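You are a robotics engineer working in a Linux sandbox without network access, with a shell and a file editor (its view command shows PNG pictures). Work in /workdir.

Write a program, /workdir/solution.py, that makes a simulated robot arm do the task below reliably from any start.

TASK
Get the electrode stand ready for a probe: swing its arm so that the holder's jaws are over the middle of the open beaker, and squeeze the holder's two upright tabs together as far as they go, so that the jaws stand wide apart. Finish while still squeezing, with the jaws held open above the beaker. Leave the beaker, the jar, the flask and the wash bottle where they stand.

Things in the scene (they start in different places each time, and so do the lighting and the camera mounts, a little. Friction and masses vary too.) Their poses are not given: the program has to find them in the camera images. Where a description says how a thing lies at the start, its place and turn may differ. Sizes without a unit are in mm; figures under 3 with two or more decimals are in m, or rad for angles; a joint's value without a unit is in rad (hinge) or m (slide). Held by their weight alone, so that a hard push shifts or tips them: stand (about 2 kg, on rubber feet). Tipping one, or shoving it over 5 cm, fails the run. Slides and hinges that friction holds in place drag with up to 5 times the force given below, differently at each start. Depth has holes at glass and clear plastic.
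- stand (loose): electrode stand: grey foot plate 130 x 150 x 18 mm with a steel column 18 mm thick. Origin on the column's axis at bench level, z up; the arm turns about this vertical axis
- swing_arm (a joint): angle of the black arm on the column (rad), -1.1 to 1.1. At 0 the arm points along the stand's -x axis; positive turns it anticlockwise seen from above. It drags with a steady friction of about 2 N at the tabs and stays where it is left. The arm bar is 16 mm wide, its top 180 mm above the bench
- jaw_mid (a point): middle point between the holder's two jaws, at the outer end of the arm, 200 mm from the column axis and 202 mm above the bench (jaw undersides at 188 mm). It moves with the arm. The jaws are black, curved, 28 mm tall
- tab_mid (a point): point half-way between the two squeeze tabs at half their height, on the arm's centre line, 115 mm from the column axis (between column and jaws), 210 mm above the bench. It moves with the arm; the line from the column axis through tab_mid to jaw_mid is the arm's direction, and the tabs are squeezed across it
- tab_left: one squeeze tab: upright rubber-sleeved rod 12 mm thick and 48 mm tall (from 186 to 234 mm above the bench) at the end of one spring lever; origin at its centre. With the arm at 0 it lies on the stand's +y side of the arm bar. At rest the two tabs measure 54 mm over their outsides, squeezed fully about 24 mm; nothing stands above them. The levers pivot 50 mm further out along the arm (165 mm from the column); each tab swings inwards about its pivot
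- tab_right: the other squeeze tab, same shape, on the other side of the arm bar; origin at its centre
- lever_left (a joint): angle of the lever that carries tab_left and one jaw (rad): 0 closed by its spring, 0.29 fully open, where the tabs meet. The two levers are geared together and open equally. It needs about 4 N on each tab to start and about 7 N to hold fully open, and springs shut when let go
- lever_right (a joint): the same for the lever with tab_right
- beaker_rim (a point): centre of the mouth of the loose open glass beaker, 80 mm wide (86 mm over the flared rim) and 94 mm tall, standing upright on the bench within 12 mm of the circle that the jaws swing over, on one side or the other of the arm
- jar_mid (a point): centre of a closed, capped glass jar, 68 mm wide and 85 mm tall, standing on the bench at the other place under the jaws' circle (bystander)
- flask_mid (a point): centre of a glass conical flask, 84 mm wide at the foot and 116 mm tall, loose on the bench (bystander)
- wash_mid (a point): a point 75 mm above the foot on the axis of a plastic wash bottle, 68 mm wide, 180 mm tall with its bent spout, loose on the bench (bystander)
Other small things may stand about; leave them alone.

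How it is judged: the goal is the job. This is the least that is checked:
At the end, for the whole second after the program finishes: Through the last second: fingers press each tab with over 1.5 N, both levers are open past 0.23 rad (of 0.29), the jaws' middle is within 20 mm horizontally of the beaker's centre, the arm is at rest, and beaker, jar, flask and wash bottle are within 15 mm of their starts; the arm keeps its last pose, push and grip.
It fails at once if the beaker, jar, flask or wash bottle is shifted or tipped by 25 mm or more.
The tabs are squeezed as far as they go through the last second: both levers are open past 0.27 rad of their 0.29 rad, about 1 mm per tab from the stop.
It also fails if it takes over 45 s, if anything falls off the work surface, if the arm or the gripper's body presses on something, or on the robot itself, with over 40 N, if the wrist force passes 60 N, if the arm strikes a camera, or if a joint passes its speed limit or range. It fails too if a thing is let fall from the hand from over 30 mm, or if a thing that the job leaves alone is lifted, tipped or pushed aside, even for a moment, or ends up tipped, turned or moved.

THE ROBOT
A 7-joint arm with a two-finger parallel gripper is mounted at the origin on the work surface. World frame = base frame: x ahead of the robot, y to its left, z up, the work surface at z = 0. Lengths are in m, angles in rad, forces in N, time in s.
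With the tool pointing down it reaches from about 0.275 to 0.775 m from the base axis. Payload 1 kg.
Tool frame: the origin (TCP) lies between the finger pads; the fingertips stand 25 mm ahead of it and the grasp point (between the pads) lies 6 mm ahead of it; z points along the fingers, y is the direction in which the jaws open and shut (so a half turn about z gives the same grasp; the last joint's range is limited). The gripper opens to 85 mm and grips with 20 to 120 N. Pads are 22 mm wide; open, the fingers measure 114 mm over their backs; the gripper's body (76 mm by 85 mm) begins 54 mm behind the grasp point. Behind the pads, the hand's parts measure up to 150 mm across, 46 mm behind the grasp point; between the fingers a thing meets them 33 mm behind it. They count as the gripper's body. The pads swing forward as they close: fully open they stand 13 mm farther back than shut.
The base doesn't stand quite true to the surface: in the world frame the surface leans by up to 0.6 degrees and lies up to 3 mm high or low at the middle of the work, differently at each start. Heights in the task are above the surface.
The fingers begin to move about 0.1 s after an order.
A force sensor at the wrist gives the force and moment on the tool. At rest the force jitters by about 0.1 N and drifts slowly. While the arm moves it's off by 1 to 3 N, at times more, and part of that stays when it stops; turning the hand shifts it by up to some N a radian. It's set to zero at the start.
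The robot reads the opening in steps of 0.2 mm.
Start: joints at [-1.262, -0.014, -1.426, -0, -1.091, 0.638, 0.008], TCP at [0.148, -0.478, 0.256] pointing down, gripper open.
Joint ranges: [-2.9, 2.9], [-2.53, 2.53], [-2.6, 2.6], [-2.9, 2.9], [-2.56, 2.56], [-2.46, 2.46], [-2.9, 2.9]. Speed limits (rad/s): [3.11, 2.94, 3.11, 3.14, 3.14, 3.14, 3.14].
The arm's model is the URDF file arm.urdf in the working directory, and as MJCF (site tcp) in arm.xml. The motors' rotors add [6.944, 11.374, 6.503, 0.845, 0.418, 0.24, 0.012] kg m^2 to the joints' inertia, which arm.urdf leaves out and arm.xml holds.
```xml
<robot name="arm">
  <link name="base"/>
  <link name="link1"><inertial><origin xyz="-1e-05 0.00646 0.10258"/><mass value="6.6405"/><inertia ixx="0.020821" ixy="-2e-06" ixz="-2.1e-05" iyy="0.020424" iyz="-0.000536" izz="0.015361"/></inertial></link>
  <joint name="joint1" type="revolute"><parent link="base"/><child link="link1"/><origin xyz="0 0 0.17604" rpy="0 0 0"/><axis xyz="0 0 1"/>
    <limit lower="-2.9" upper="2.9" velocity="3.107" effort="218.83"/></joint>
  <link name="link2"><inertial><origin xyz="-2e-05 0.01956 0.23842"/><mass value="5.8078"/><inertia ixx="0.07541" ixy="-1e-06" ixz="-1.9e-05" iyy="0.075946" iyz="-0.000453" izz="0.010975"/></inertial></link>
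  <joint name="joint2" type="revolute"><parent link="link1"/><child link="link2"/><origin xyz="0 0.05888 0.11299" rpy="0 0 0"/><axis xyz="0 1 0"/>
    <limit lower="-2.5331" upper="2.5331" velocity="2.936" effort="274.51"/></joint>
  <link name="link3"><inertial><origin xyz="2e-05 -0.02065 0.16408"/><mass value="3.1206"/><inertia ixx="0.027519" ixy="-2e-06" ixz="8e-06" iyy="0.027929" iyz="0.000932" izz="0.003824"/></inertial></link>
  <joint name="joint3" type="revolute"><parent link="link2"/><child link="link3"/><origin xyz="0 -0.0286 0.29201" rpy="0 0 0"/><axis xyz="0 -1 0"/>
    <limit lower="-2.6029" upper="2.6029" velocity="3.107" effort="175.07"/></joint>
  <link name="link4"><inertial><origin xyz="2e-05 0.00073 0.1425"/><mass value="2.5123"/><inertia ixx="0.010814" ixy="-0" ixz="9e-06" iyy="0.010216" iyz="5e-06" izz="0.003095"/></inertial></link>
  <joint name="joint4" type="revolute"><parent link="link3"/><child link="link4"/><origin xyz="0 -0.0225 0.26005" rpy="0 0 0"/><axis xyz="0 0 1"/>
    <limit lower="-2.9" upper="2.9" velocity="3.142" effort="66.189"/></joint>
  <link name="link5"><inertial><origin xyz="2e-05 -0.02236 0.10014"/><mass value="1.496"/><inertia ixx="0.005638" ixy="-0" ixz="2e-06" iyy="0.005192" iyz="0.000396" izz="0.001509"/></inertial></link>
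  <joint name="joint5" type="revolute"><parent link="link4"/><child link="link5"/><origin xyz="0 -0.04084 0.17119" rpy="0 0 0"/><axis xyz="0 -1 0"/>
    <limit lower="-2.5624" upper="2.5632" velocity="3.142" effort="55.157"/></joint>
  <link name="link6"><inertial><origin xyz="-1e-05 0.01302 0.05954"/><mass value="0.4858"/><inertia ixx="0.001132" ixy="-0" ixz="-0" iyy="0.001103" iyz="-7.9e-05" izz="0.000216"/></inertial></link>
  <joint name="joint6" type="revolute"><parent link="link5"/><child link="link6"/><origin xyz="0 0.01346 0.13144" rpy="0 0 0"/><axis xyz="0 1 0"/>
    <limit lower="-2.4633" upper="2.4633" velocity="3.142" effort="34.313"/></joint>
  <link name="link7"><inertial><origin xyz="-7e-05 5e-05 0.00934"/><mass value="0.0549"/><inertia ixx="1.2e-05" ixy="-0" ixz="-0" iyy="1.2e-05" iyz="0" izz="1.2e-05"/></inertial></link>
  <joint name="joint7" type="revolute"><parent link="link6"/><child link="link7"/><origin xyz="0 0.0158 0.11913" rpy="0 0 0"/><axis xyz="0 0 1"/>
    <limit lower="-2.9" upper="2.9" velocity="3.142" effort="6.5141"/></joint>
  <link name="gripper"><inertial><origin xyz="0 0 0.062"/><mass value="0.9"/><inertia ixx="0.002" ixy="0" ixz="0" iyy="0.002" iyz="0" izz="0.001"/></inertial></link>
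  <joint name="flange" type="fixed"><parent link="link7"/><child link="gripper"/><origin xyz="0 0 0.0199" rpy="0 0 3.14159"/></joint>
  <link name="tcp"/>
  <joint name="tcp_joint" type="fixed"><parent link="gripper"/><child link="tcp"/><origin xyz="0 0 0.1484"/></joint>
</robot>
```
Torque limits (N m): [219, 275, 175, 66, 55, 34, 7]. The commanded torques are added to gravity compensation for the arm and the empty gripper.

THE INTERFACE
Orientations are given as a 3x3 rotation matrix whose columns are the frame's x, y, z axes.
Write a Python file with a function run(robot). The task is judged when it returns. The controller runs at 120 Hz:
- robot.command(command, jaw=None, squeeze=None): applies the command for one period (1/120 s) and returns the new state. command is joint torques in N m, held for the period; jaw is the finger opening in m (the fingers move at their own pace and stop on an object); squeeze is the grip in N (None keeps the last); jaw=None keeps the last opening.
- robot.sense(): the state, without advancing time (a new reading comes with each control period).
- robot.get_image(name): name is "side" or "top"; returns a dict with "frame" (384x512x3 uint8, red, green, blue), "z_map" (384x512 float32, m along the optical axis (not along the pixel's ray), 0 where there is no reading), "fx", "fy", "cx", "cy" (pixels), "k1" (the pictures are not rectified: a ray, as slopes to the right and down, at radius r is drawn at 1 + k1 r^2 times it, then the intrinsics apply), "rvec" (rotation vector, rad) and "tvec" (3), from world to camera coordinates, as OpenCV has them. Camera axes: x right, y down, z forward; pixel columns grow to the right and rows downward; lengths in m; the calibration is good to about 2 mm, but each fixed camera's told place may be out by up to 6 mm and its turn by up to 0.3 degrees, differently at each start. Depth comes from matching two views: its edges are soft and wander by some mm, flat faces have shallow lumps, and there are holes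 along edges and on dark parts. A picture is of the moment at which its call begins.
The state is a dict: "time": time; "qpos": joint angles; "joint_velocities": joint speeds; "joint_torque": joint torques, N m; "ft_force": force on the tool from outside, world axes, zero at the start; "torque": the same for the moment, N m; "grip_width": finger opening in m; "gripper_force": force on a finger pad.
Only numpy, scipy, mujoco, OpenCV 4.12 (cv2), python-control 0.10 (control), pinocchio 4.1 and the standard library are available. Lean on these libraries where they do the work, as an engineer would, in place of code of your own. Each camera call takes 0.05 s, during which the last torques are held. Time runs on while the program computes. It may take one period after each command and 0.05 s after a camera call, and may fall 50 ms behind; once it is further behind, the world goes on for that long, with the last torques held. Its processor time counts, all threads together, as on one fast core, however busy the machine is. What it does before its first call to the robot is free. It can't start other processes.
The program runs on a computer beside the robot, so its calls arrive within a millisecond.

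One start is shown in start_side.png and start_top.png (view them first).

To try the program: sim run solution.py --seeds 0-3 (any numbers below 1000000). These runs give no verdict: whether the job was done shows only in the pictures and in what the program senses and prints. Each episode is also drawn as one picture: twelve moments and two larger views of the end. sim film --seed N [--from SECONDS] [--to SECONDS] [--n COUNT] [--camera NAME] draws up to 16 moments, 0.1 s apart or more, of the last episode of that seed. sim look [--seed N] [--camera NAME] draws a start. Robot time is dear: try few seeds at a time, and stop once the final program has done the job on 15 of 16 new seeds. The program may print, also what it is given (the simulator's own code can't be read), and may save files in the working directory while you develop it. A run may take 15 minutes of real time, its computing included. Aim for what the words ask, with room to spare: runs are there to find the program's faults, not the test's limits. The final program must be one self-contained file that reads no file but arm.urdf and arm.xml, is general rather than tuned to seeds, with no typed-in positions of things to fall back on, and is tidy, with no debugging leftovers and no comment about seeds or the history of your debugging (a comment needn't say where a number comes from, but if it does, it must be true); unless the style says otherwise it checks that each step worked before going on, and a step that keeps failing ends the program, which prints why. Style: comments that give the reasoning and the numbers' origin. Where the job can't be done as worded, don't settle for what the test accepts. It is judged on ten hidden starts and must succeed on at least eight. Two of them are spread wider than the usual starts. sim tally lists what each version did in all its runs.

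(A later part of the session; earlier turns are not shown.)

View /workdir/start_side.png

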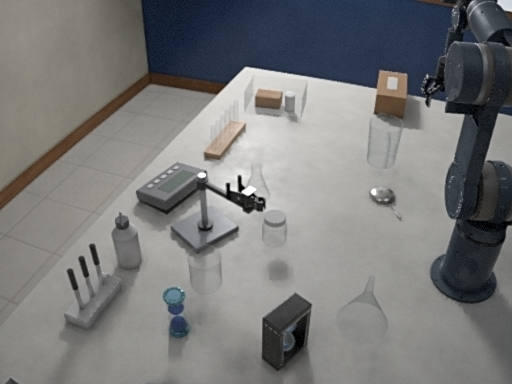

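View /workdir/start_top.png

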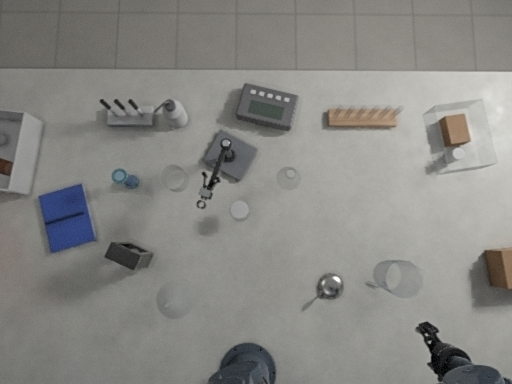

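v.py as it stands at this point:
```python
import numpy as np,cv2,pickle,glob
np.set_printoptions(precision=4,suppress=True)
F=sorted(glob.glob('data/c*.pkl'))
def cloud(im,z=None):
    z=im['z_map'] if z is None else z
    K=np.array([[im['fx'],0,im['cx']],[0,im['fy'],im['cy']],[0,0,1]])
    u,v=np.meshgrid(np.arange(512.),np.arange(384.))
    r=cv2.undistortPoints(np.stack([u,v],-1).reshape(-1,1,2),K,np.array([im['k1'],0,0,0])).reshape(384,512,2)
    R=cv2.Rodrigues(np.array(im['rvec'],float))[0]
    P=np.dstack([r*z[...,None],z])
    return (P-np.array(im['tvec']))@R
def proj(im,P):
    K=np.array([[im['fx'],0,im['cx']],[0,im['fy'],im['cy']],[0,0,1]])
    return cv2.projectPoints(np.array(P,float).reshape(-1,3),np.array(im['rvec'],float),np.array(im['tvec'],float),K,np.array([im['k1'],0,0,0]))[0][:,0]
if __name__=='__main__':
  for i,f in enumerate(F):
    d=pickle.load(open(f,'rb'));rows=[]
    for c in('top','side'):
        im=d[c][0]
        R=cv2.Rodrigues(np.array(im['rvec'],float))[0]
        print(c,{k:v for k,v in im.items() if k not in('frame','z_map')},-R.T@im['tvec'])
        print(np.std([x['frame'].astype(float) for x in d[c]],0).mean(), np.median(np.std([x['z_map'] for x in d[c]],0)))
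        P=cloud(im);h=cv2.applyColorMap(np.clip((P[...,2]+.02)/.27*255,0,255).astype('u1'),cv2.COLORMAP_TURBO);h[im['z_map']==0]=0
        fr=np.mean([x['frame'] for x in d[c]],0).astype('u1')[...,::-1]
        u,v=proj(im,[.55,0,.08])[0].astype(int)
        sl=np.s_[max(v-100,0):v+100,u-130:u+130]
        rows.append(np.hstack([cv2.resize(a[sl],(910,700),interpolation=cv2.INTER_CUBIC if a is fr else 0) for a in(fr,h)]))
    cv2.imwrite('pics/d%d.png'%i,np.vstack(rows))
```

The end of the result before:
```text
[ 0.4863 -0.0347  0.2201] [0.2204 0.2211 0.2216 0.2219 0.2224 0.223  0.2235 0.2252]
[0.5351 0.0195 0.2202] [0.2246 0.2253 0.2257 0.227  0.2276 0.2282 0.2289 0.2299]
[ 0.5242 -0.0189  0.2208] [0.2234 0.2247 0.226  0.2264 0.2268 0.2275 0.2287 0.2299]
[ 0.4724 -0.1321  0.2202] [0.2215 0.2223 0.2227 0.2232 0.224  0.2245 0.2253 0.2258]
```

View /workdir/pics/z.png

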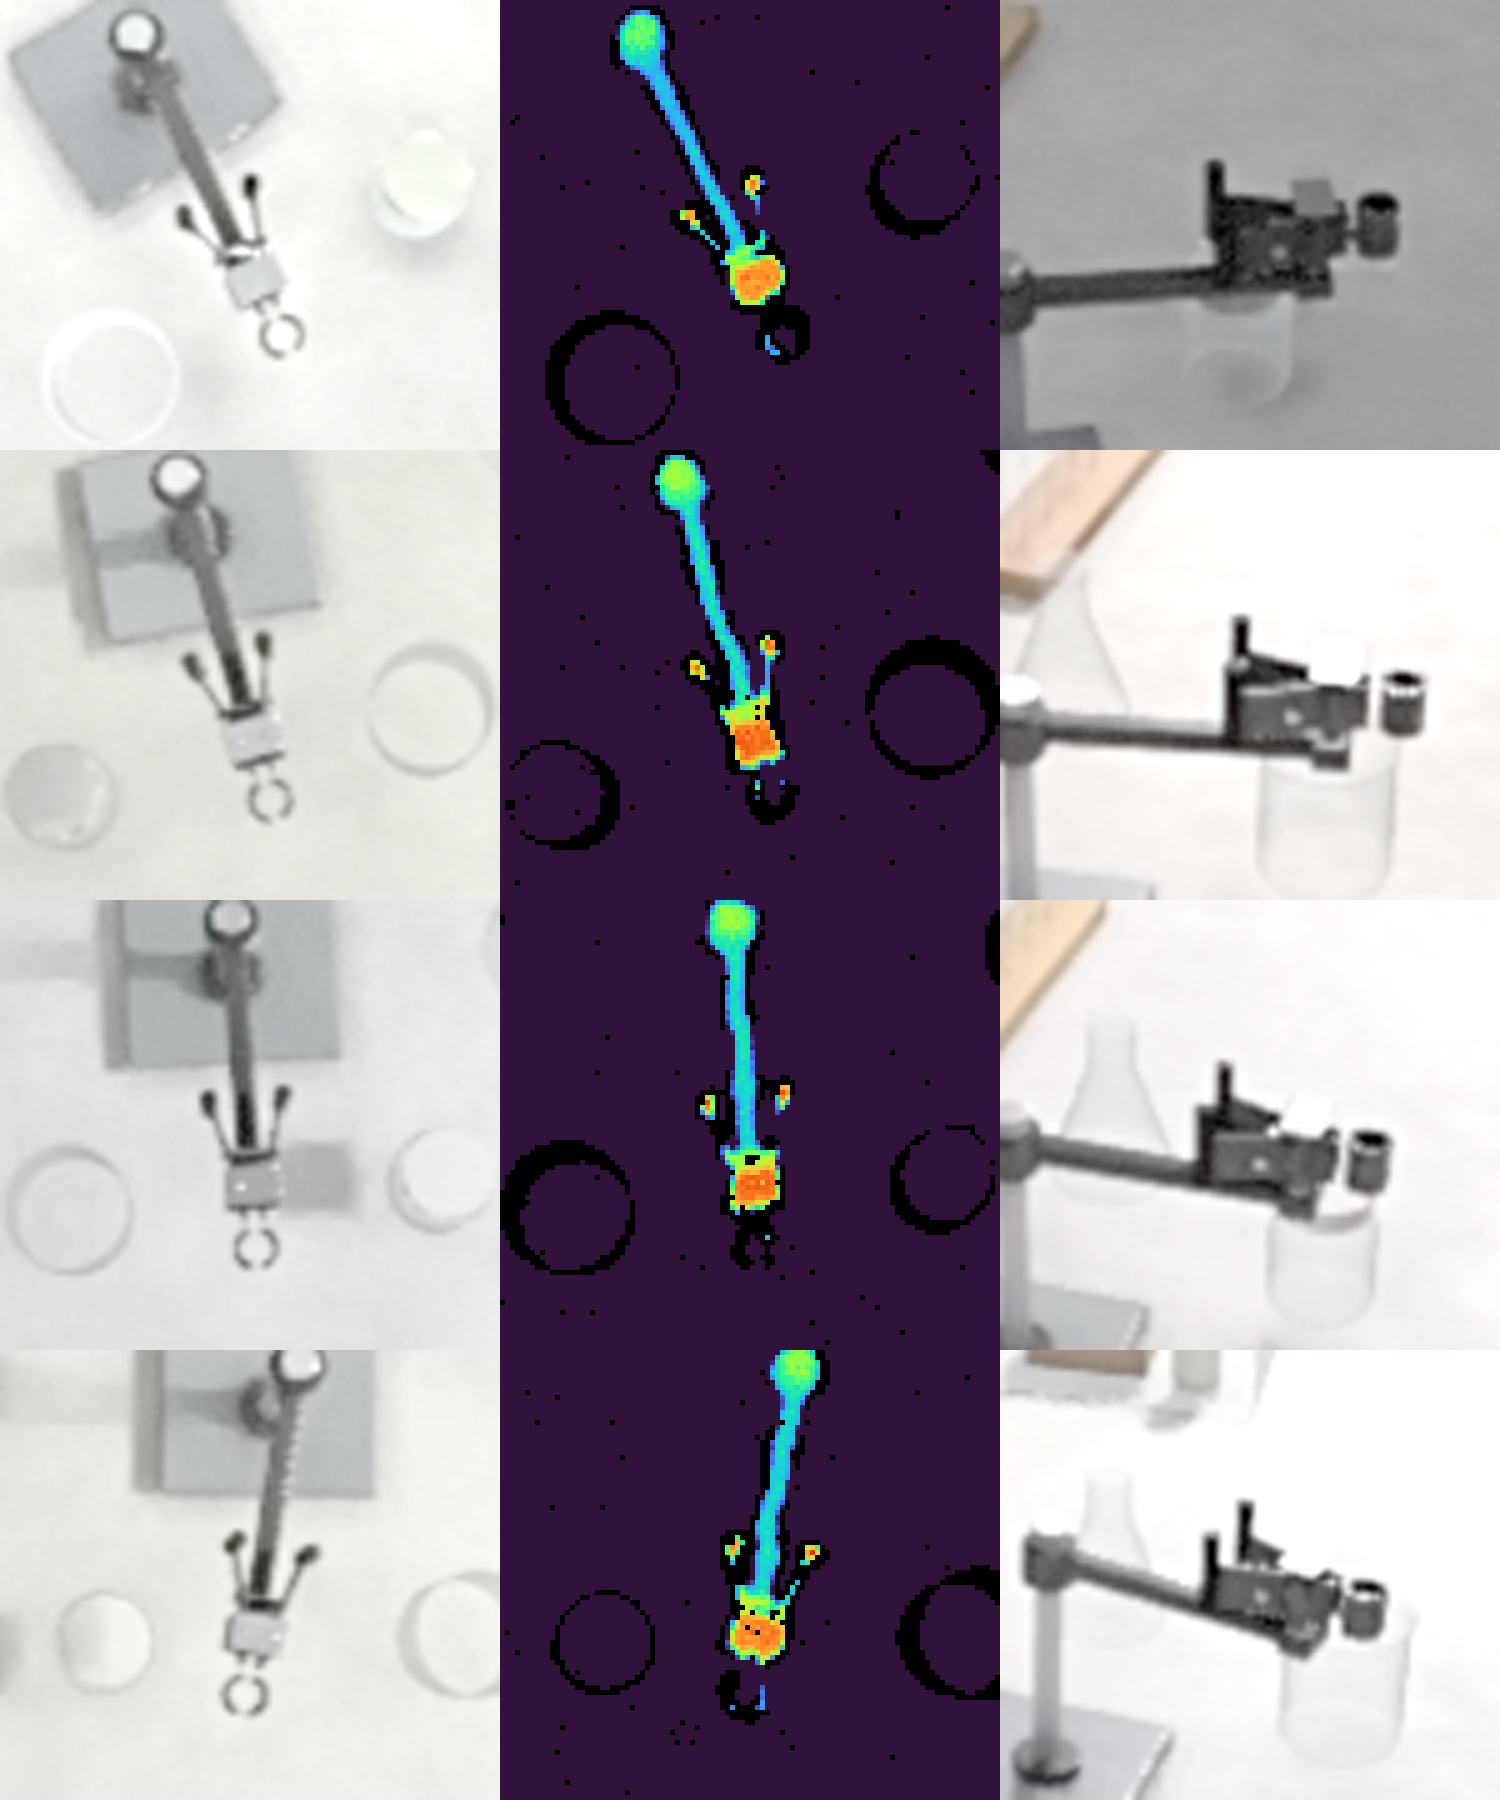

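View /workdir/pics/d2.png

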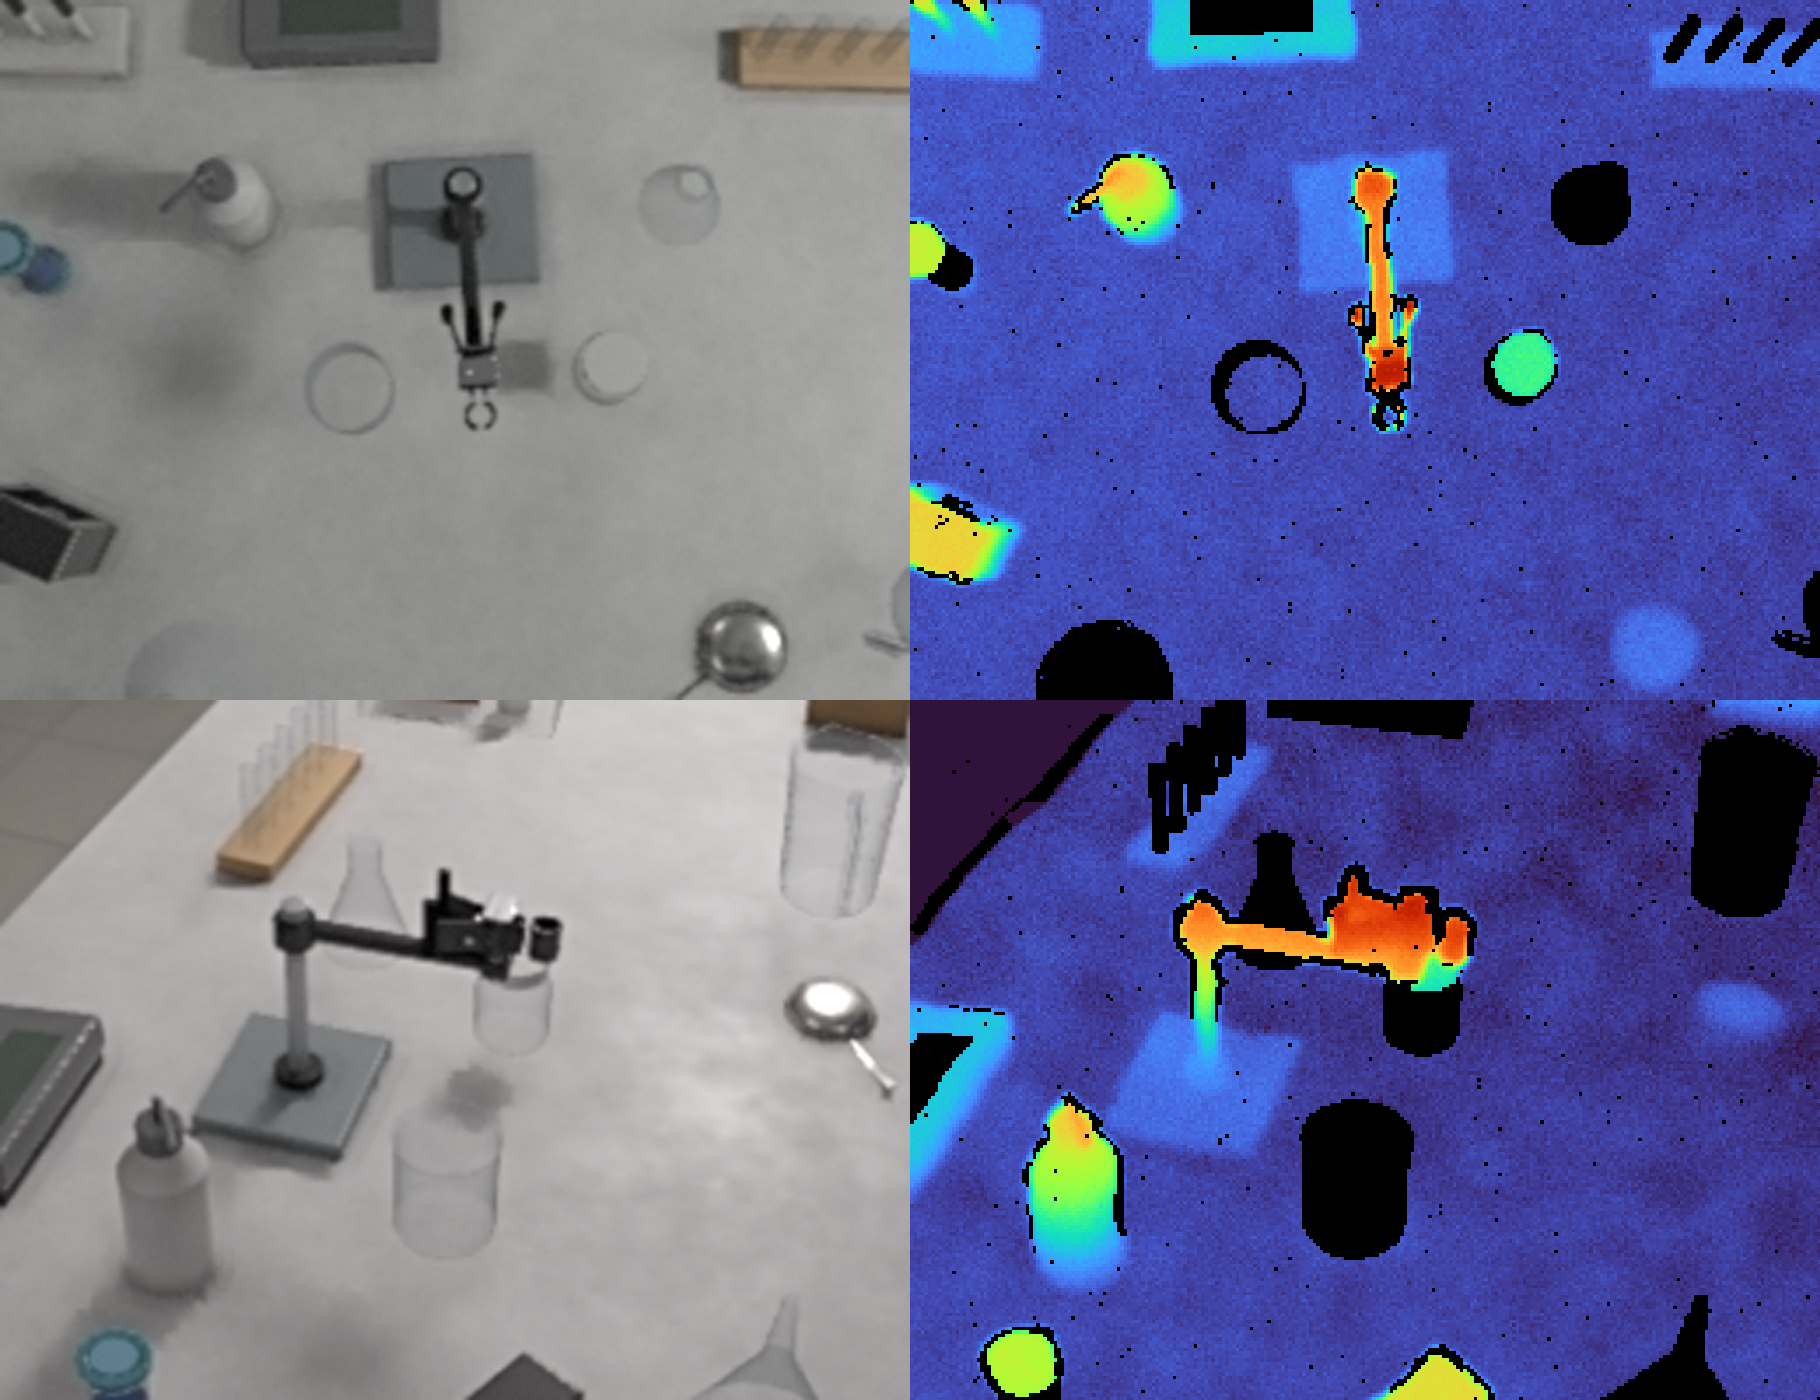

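```bash
cd /workdir; cat > p_head.py <<'E'
"""Swing an electrode stand's arm over the beaker and squeeze its holder open.

1. Find the stand and the beaker in the top camera.
2. Show that camera the fingertips. Its told pose may be out by about 12 mm at
   the work (6 mm, plus 0.3 degrees over 1.1 m), more than half a pad's width.
3. Grip the two tabs from above and lead them round the column.
4. Let go, move aside and look again, as the hand hides the jaws from above.
5. Squeeze the tabs again, take out the error that was seen, and hold.

Units are m, rad, N and s.
"""
from dataclasses import dataclass

import cv2
import numpy as np
import pinocchio as pin
from scipy import ndimage, optimize
from scipy.spatial.transform import Rotation

cv2.setNumThreads(1)

# Sizes from the task description; heights are above the bench.
TAB_RADIUS, JAW_RADIUS = 0.115, 0.200    # distances from the column's axis
BAR_TOP, JAW_HEIGHT, TAB_TOP = 0.180, 0.202, 0.234
TAB_OFFSET = 0.021                       # (54 mm over both - 12 mm thick) / 2
BEAKER_WALL, BEAKER_RIM, BEAKER_HEIGHT = 0.040, 0.043, 0.094
JAW_OPEN, PAD_WIDTH, FINGERTIP = 0.085, 0.022, 0.025

# Sizes that the description leaves out, read off the camera pictures.
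HEAD_RADIUS, HEAD_TOP = 0.165, 0.225     # the block over the levers' pivots
COLLAR_TOP = 0.190                       # the black collar round the column
COLLAR_RING, JAW_RING = 0.0135, 0.0125   # mid-wall radii of collar and jaws

UP = np.array([0.0, 0.0, 1.0])


class StepFailed(Exception):
    """A step did not work; the message says why."""


def heading(angle):
    """Horizontal unit vector(s) at the given angle(s) from the x axis."""
    return np.stack([np.cos(angle), np.sin(angle), np.zeros_like(angle)], axis=-1)


def bearing(vector):
    return np.arctan2(vector[1], vector[0])


def wrap(angle):
    return (angle + np.pi) % (2 * np.pi) - np.pi


def circle(radius, height, count=24):
    return radius * heading(np.linspace(0, 2 * np.pi, count, endpoint=False)) + height * UP


def grid(xs, ys, zs):
    return np.stack(np.meshgrid(xs, ys, zs), axis=-1).reshape(-1, 3)


E
cat > p_vis.py <<'E'
# ---------------------------------------------------------------- perception

class View:
    """A few pictures from one camera, merged, in a frame levelled on the bench.

    Levelling takes out the bench's lean and the camera's height error, so the
    task's heights hold. A sideways shift from the robot's frame remains.
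    """

    def __init__(self, shots, levelled_like=None):
        shot = shots[0]
        self.focal = np.array([shot["fx"], shot["fy"]])
        self.centre = np.array([shot["cx"], shot["cy"]])
        self.k1 = shot["k1"]
        self.grey = np.mean([cv2.cvtColor(s["frame"], cv2.COLOR_RGB2GRAY) for s in shots],
                            axis=0, dtype=np.float32)
        depths = np.array([s["z_map"] for s in shots])
        readings = (depths > 0).sum(axis=0)
        self.hole = readings < len(shots) / 2
        depth = depths.sum(axis=0) / np.maximum(readings, 1)

        rows, cols = np.indices(depth.shape)
        drawn = (np.dstack([cols, rows]) - self.centre) / self.focal
        slopes = drawn
        for _ in range(3):
            slopes = drawn / (1 + self.k1 * (slopes ** 2).sum(axis=-1, keepdims=True))
        in_camera = np.dstack([slopes * depth[..., None], depth])

        if levelled_like is None:
            self.rotation = Rotation.from_rotvec(shot["rvec"]).as_matrix()
            self.translation = np.array(shot["tvec"], float)
            self._level(in_camera[::4, ::4][~self.hole[::4, ::4]])
        else:
            self.rotation, self.translation = levelled_like.rotation, levelled_like.translation
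        self.points = (in_camera - self.translation) @ self.rotation
        self.height = np.where(self.hole, np.nan, self.points[..., 2])

    def _level(self, in_camera):
        """Fit the bench within the arm's reach and make it the plane z = 0."""
        points = (in_camera - self.translation) @ self.rotation
        points = points[np.hypot(points[:, 0], points[:, 1]) < 0.8]
        design = np.column_stack([points[:, :2], np.ones(len(points))])
        plane = np.zeros(3)
        for band in (0.03, 0.01, 0.006):
            near = np.abs(points[:, 2] - design @ plane) < band
            if near.sum() < 500:
                raise StepFailed("the bench is not visible")
            plane = np.linalg.lstsq(design[near], points[near, 2], rcond=None)[0]
        lean = Rotation.from_rotvec([plane[1], -plane[0], 0]).as_matrix()
        self.translation = self.translation + self.rotation @ (plane[2] * UP)
        self.rotation = self.rotation @ lean

    def project(self, points):
        in_camera = points @ self.rotation.T + self.translation
        slopes = in_camera[..., :2] / in_camera[..., 2:]
        stretch = 1 + self.k1 * (slopes ** 2).sum(axis=-1, keepdims=True)
        return slopes * stretch * self.focal + self.centre

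    def sample(self, image, points):
        """The image's values where the given points are drawn."""
        pixels = self.project(points)
        return ndimage.map_coordinates(image, [pixels[..., 1], pixels[..., 0]],
                                       order=1, mode="nearest")


@dataclass
class Stand:
    """The foot of the column's axis, and the direction in which the arm points."""
    column: np.ndarray
    angle: float

    def place(self, points):
        """Points given as (along the arm, across it, up), in the column's frame."""
        return self.column + points @ pin.rpy.rpyToMatrix(0, 0, float(self.angle)).T

    def at(self, radius):
        return self.column + radius * heading(self.angle)


def refine(cost, steps):
    """The offsets, each searched on the scale of its step, that minimise cost."""
    steps = np.asarray(steps)
    simplex = np.vstack([np.zeros(len(steps)), np.eye(len(steps))])
    result = optimize.minimize(lambda x: cost(x * steps), simplex[0], method="Nelder-Mead",
                               options={"initial_simplex": simplex, "xatol": 0.02, "fatol": 1e-3})
    return result.x * steps, result.fun


def find_stand_roughly(view):
    """Match the arm's height profile: a high head, a narrow bar, a collar."""
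    def level(height, band):
        return (np.abs(view.height - height) < band).astype(np.float32)

    at_bar, at_collar = level(BAR_TOP, 0.018), level(COLLAR_TOP, 0.018)
    at_head = level(HEAD_TOP, 0.014)
    raised = (view.height > 0.12).astype(np.float32)
    bar = grid(np.linspace(0.025, 0.135, 12), [0], [BAR_TOP])
    beside = np.vstack([grid(np.linspace(0.03, 0.08, 6), [-0.028, 0.028], [BAR_TOP]),
                        grid([-0.035, 0.235], [-0.015, 0, 0.015], [BAR_TOP])])
    angles = np.linspace(-np.pi, np.pi, 180, endpoint=False)
    turns = Rotation.from_rotvec(np.outer(angles, UP)).as_matrix()

    # Opening the mask drops the two tabs, which are as high as the head but thin.
    labels, count = ndimage.label(ndimage.binary_opening(at_head, np.ones((3, 3))))
    best_score, best = 0.0, None
    for label in range(1, count + 1):
        head = view.points[labels == label].mean(axis=0) * [1, 1, 0]
        columns = head - HEAD_RADIUS * heading(angles)

        def share(image, points):
            placed = columns[:, None] + points @ turns.transpose(0, 2, 1)
            return view.sample(image, placed).mean(axis=1)

        scores = (0.6 * share(at_bar, bar) + 0.4 * share(at_collar, circle(0.007, COLLAR_TOP, 8))
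                  - share(raised, beside))
        if scores.max() > best_score:
            i = scores.argmax()
            best_score, best = scores[i], Stand(columns[i], angles[i])
    if best_score < 0.45:
        raise StepFailed(f"no electrode stand in view (match {best_score:.2f})")
    return best


def find_stand(view):
    """Find the stand by depth, then fit its black parts in the sharper colour picture.

    Each part is symmetric about the point it marks, so an error in its assumed
    size weakens the contrast without moving the best fit.
    """
    rough = find_stand_roughly(view)
    brightness = ndimage.gaussian_filter(np.log(view.grey + 10), 0.6)
    jaws = JAW_RADIUS * heading(0.0)
    along = np.linspace(0.04, 0.10, 12)
    tabs = grid([TAB_RADIUS], [-TAB_OFFSET, TAB_OFFSET], [0.215])[:, None]
    parts = [  # (points on a black part, points just off it)
        (circle(COLLAR_RING, COLLAR_TOP), circle(0.005, COLLAR_TOP)),
        (jaws + circle(JAW_RING, JAW_HEIGHT), jaws + circle(0.004, JAW_HEIGHT)),
        (grid(along, [-0.005, 0.005], [0.174]), grid(along, [-0.013, 0.013], [0.174])),
        (tabs + circle(0.003, 0, 8), tabs + circle(0.010, 0, 8)),
    ]
    points = np.vstack([side.reshape(-1, 3) for part in parts for side in part])
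    weights = np.concatenate([np.full(side.size // 3, sign * 3 / side.size)
                              for part in parts for side, sign in zip(part, (1, -1))])

    def moved(x):
        # Turning about the arm's middle keeps the three unknowns independent.
        middle, angle = rough.at(JAW_RADIUS / 2) + [x[0], x[1], 0], rough.angle + x[2]
        return Stand(middle - JAW_RADIUS / 2 * heading(angle), angle)

    def cost(x):
        return view.sample(brightness, moved(x).place(points)) @ weights

    span = np.linspace(-0.008, 0.008, 5)
    start = min(grid(span, span, [-0.04, 0, 0.04]), key=cost)
    step, darkness = refine(lambda x: cost(start + x), [0.002, 0.002, 0.02])
    if darkness > -0.8:
        raise StepFailed(f"the stand's arm is not clear in the picture (contrast {-darkness:.2f})")
    return moved(start + step)


def find_beaker(view, stand):
    """The foot of the beaker's axis, searched for under the jaws' circle.

    From above, an open beaker is a ring of depth holes with the bench showing
    inside. The jar has a cap in its ring, and the flask is a hole all over.
    """
    holes = ndimage.gaussian_filter(view.hole.astype(np.float32), 0.7)
    bench = (np.abs(view.height) < 0.02).astype(np.float32)
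    wall = np.vstack([circle(BEAKER_WALL, z) for z in (0.01, 0.035, 0.06, 0.08)]
                     + [circle((BEAKER_WALL + BEAKER_RIM) / 2, BEAKER_HEIGHT)])
    inside = np.vstack([circle(r, BEAKER_HEIGHT / 2, 12) for r in (0.008, 0.02)])
    outside = circle(BEAKER_RIM + 0.018, BEAKER_HEIGHT / 2)

    def score(feet):
        def share(image, points):
            return view.sample(image, feet[..., None, :] + points).mean(axis=-1)
        return (share(holes, wall) - share(holes, outside)) * share(bench, inside)

    # The arm's whole travel is 2.2 rad; the beaker is within 12 mm of the circle.
    angles = stand.angle + np.arange(-2.2, 2.2, 0.02)
    radii = JAW_RADIUS + np.arange(-0.016, 0.017, 0.004)
    feet = (stand.column + radii[:, None, None] * heading(angles)).reshape(-1, 3)
    start = feet[score(feet).argmax()]
    step, cost = refine(lambda x: -score(start + [x[0], x[1], 0]), [0.002, 0.002])
    if -cost < 0.3:
        raise StepFailed(f"no open beaker under the jaws' circle (match {-cost:.2f})")
    return start + [step[0], step[1], 0]


E
cat > tv.py <<'E'
import pickle,glob,time,sys
exec(open('p_head.py').read()+open('p_vis.py').read())
np.set_printoptions(precision=4,suppress=True)
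_r=refine
def refine(c,s):
    r=_r(c,s);print('   ref',r);return r
T=[]
for f in sorted(glob.glob('data/c*.pkl')):
    d=pickle.load(open(f,'rb'));t=time.time()
    v=View(d['top']);t1=time.time();r=find_stand_roughly(v);s=find_stand(v);b=find_beaker(v,s)
    print(r,s,b,np.linalg.norm(b-s.column),wrap(bearing(b-s.column)-s.angle),t1-t,time.time()-t)
    u,w=v.project(s.at(.1)+.15*UP).astype(int)
    im=cv2.resize(d['top'][0]['frame'][w-60:w+70,u-75:u+75,::-1],None,fx=6,fy=6,interpolation=cv2.INTER_CUBIC)
    pts=np.vstack([s.place(circle(COLLAR_RING,COLLAR_TOP,12)),s.place(circle(JAW_RING,JAW_HEIGHT,12)+[.2,0,0]),s.place(grid([.115],[-.021,.021],[.234,.186])),b+circle(.043,.094),b+circle(.04,0)])
    for p in v.project(pts): cv2.circle(im,tuple(((p-[u-75,w-60]+.5)*6).astype(int)),1,(0,0,255),-1)
    T.append(im)
cv2.imwrite('pics/f.png',np.vstack([np.hstack(T[i:i+2]) for i in (0,2)]))
E
python tv.py
```

View /workdir/pics/f.png

```text
   ref (array([0.0004, 0.0012, 0.0089]), np.float64(-2.6510516305764518))
   ref (array([ 0.0015, -0.0008]), np.float64(-0.6739752292633057))
Stand(column=array([0.6327, 0.032 , 0.    ]), angle=np.float64(-2.722713633111154)) Stand(column=array([0.6327, 0.034 , 0.    ]), angle=np.float64(-2.713764742859953)) [0.4315 0.056  0.    ] 0.20238407574069775 -0.5367786627319973 0.9592123031616211 1.2013678550720215
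   ref (array([ 0.0009, -0.0003,  0.0031]), np.float64(-2.265616148710251))
   ref (array([-0.002,  0.   ]), np.float64(-0.7562490701675415))
Stand(column=array([0.6869, 0.0668, 0.    ]), angle=np.float64(-2.8623399732707004)) Stand(column=array([0.6877, 0.0668, 0.    ]), angle=np.float64(-2.859281556836163)) [ 0.5642 -0.087   0.    ] 0.1972267797012955 0.6118672753459071 0.4968855381011963 0.6506953239440918
   ref (array([-0.0001,  0.0012, -0.0097]), np.float64(-2.5333661039670314))
   ref (array([-0.0003, -0.0001]), np.float64(-0.7397089600563049))
Stand(column=array([ 0.6854, -0.0001,  0.    ]), angle=np.float64(-3.036872898470133)) Stand(column=array([0.6854, 0.0001, 0.    ]), angle=np.float64(-3.0465399376455524)) [0.5175 0.1016 0.    ] 0.1961924167402603 -0.6385388857971357 0.17755341529846191 0.28606152534484863
   ref (array([-0.0013, -0.0004, -0.0188]), np.float64(-2.5458270361026125))
   ref (array([-0.0007, -0.0008]), np.float64(-0.7991915345191956))
Stand(column=array([ 0.6367, -0.1542,  0.    ]), angle=np.float64(3.0019663134302466)) Stand(column=array([ 0.6351, -0.1565,  0.    ]), angle=np.float64(2.983134009480169)) [ 0.4817 -0.2864  0.    ] 0.20102682147884737 0.8608421576017218 0.1273791790008545 0.22910571098327637
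```

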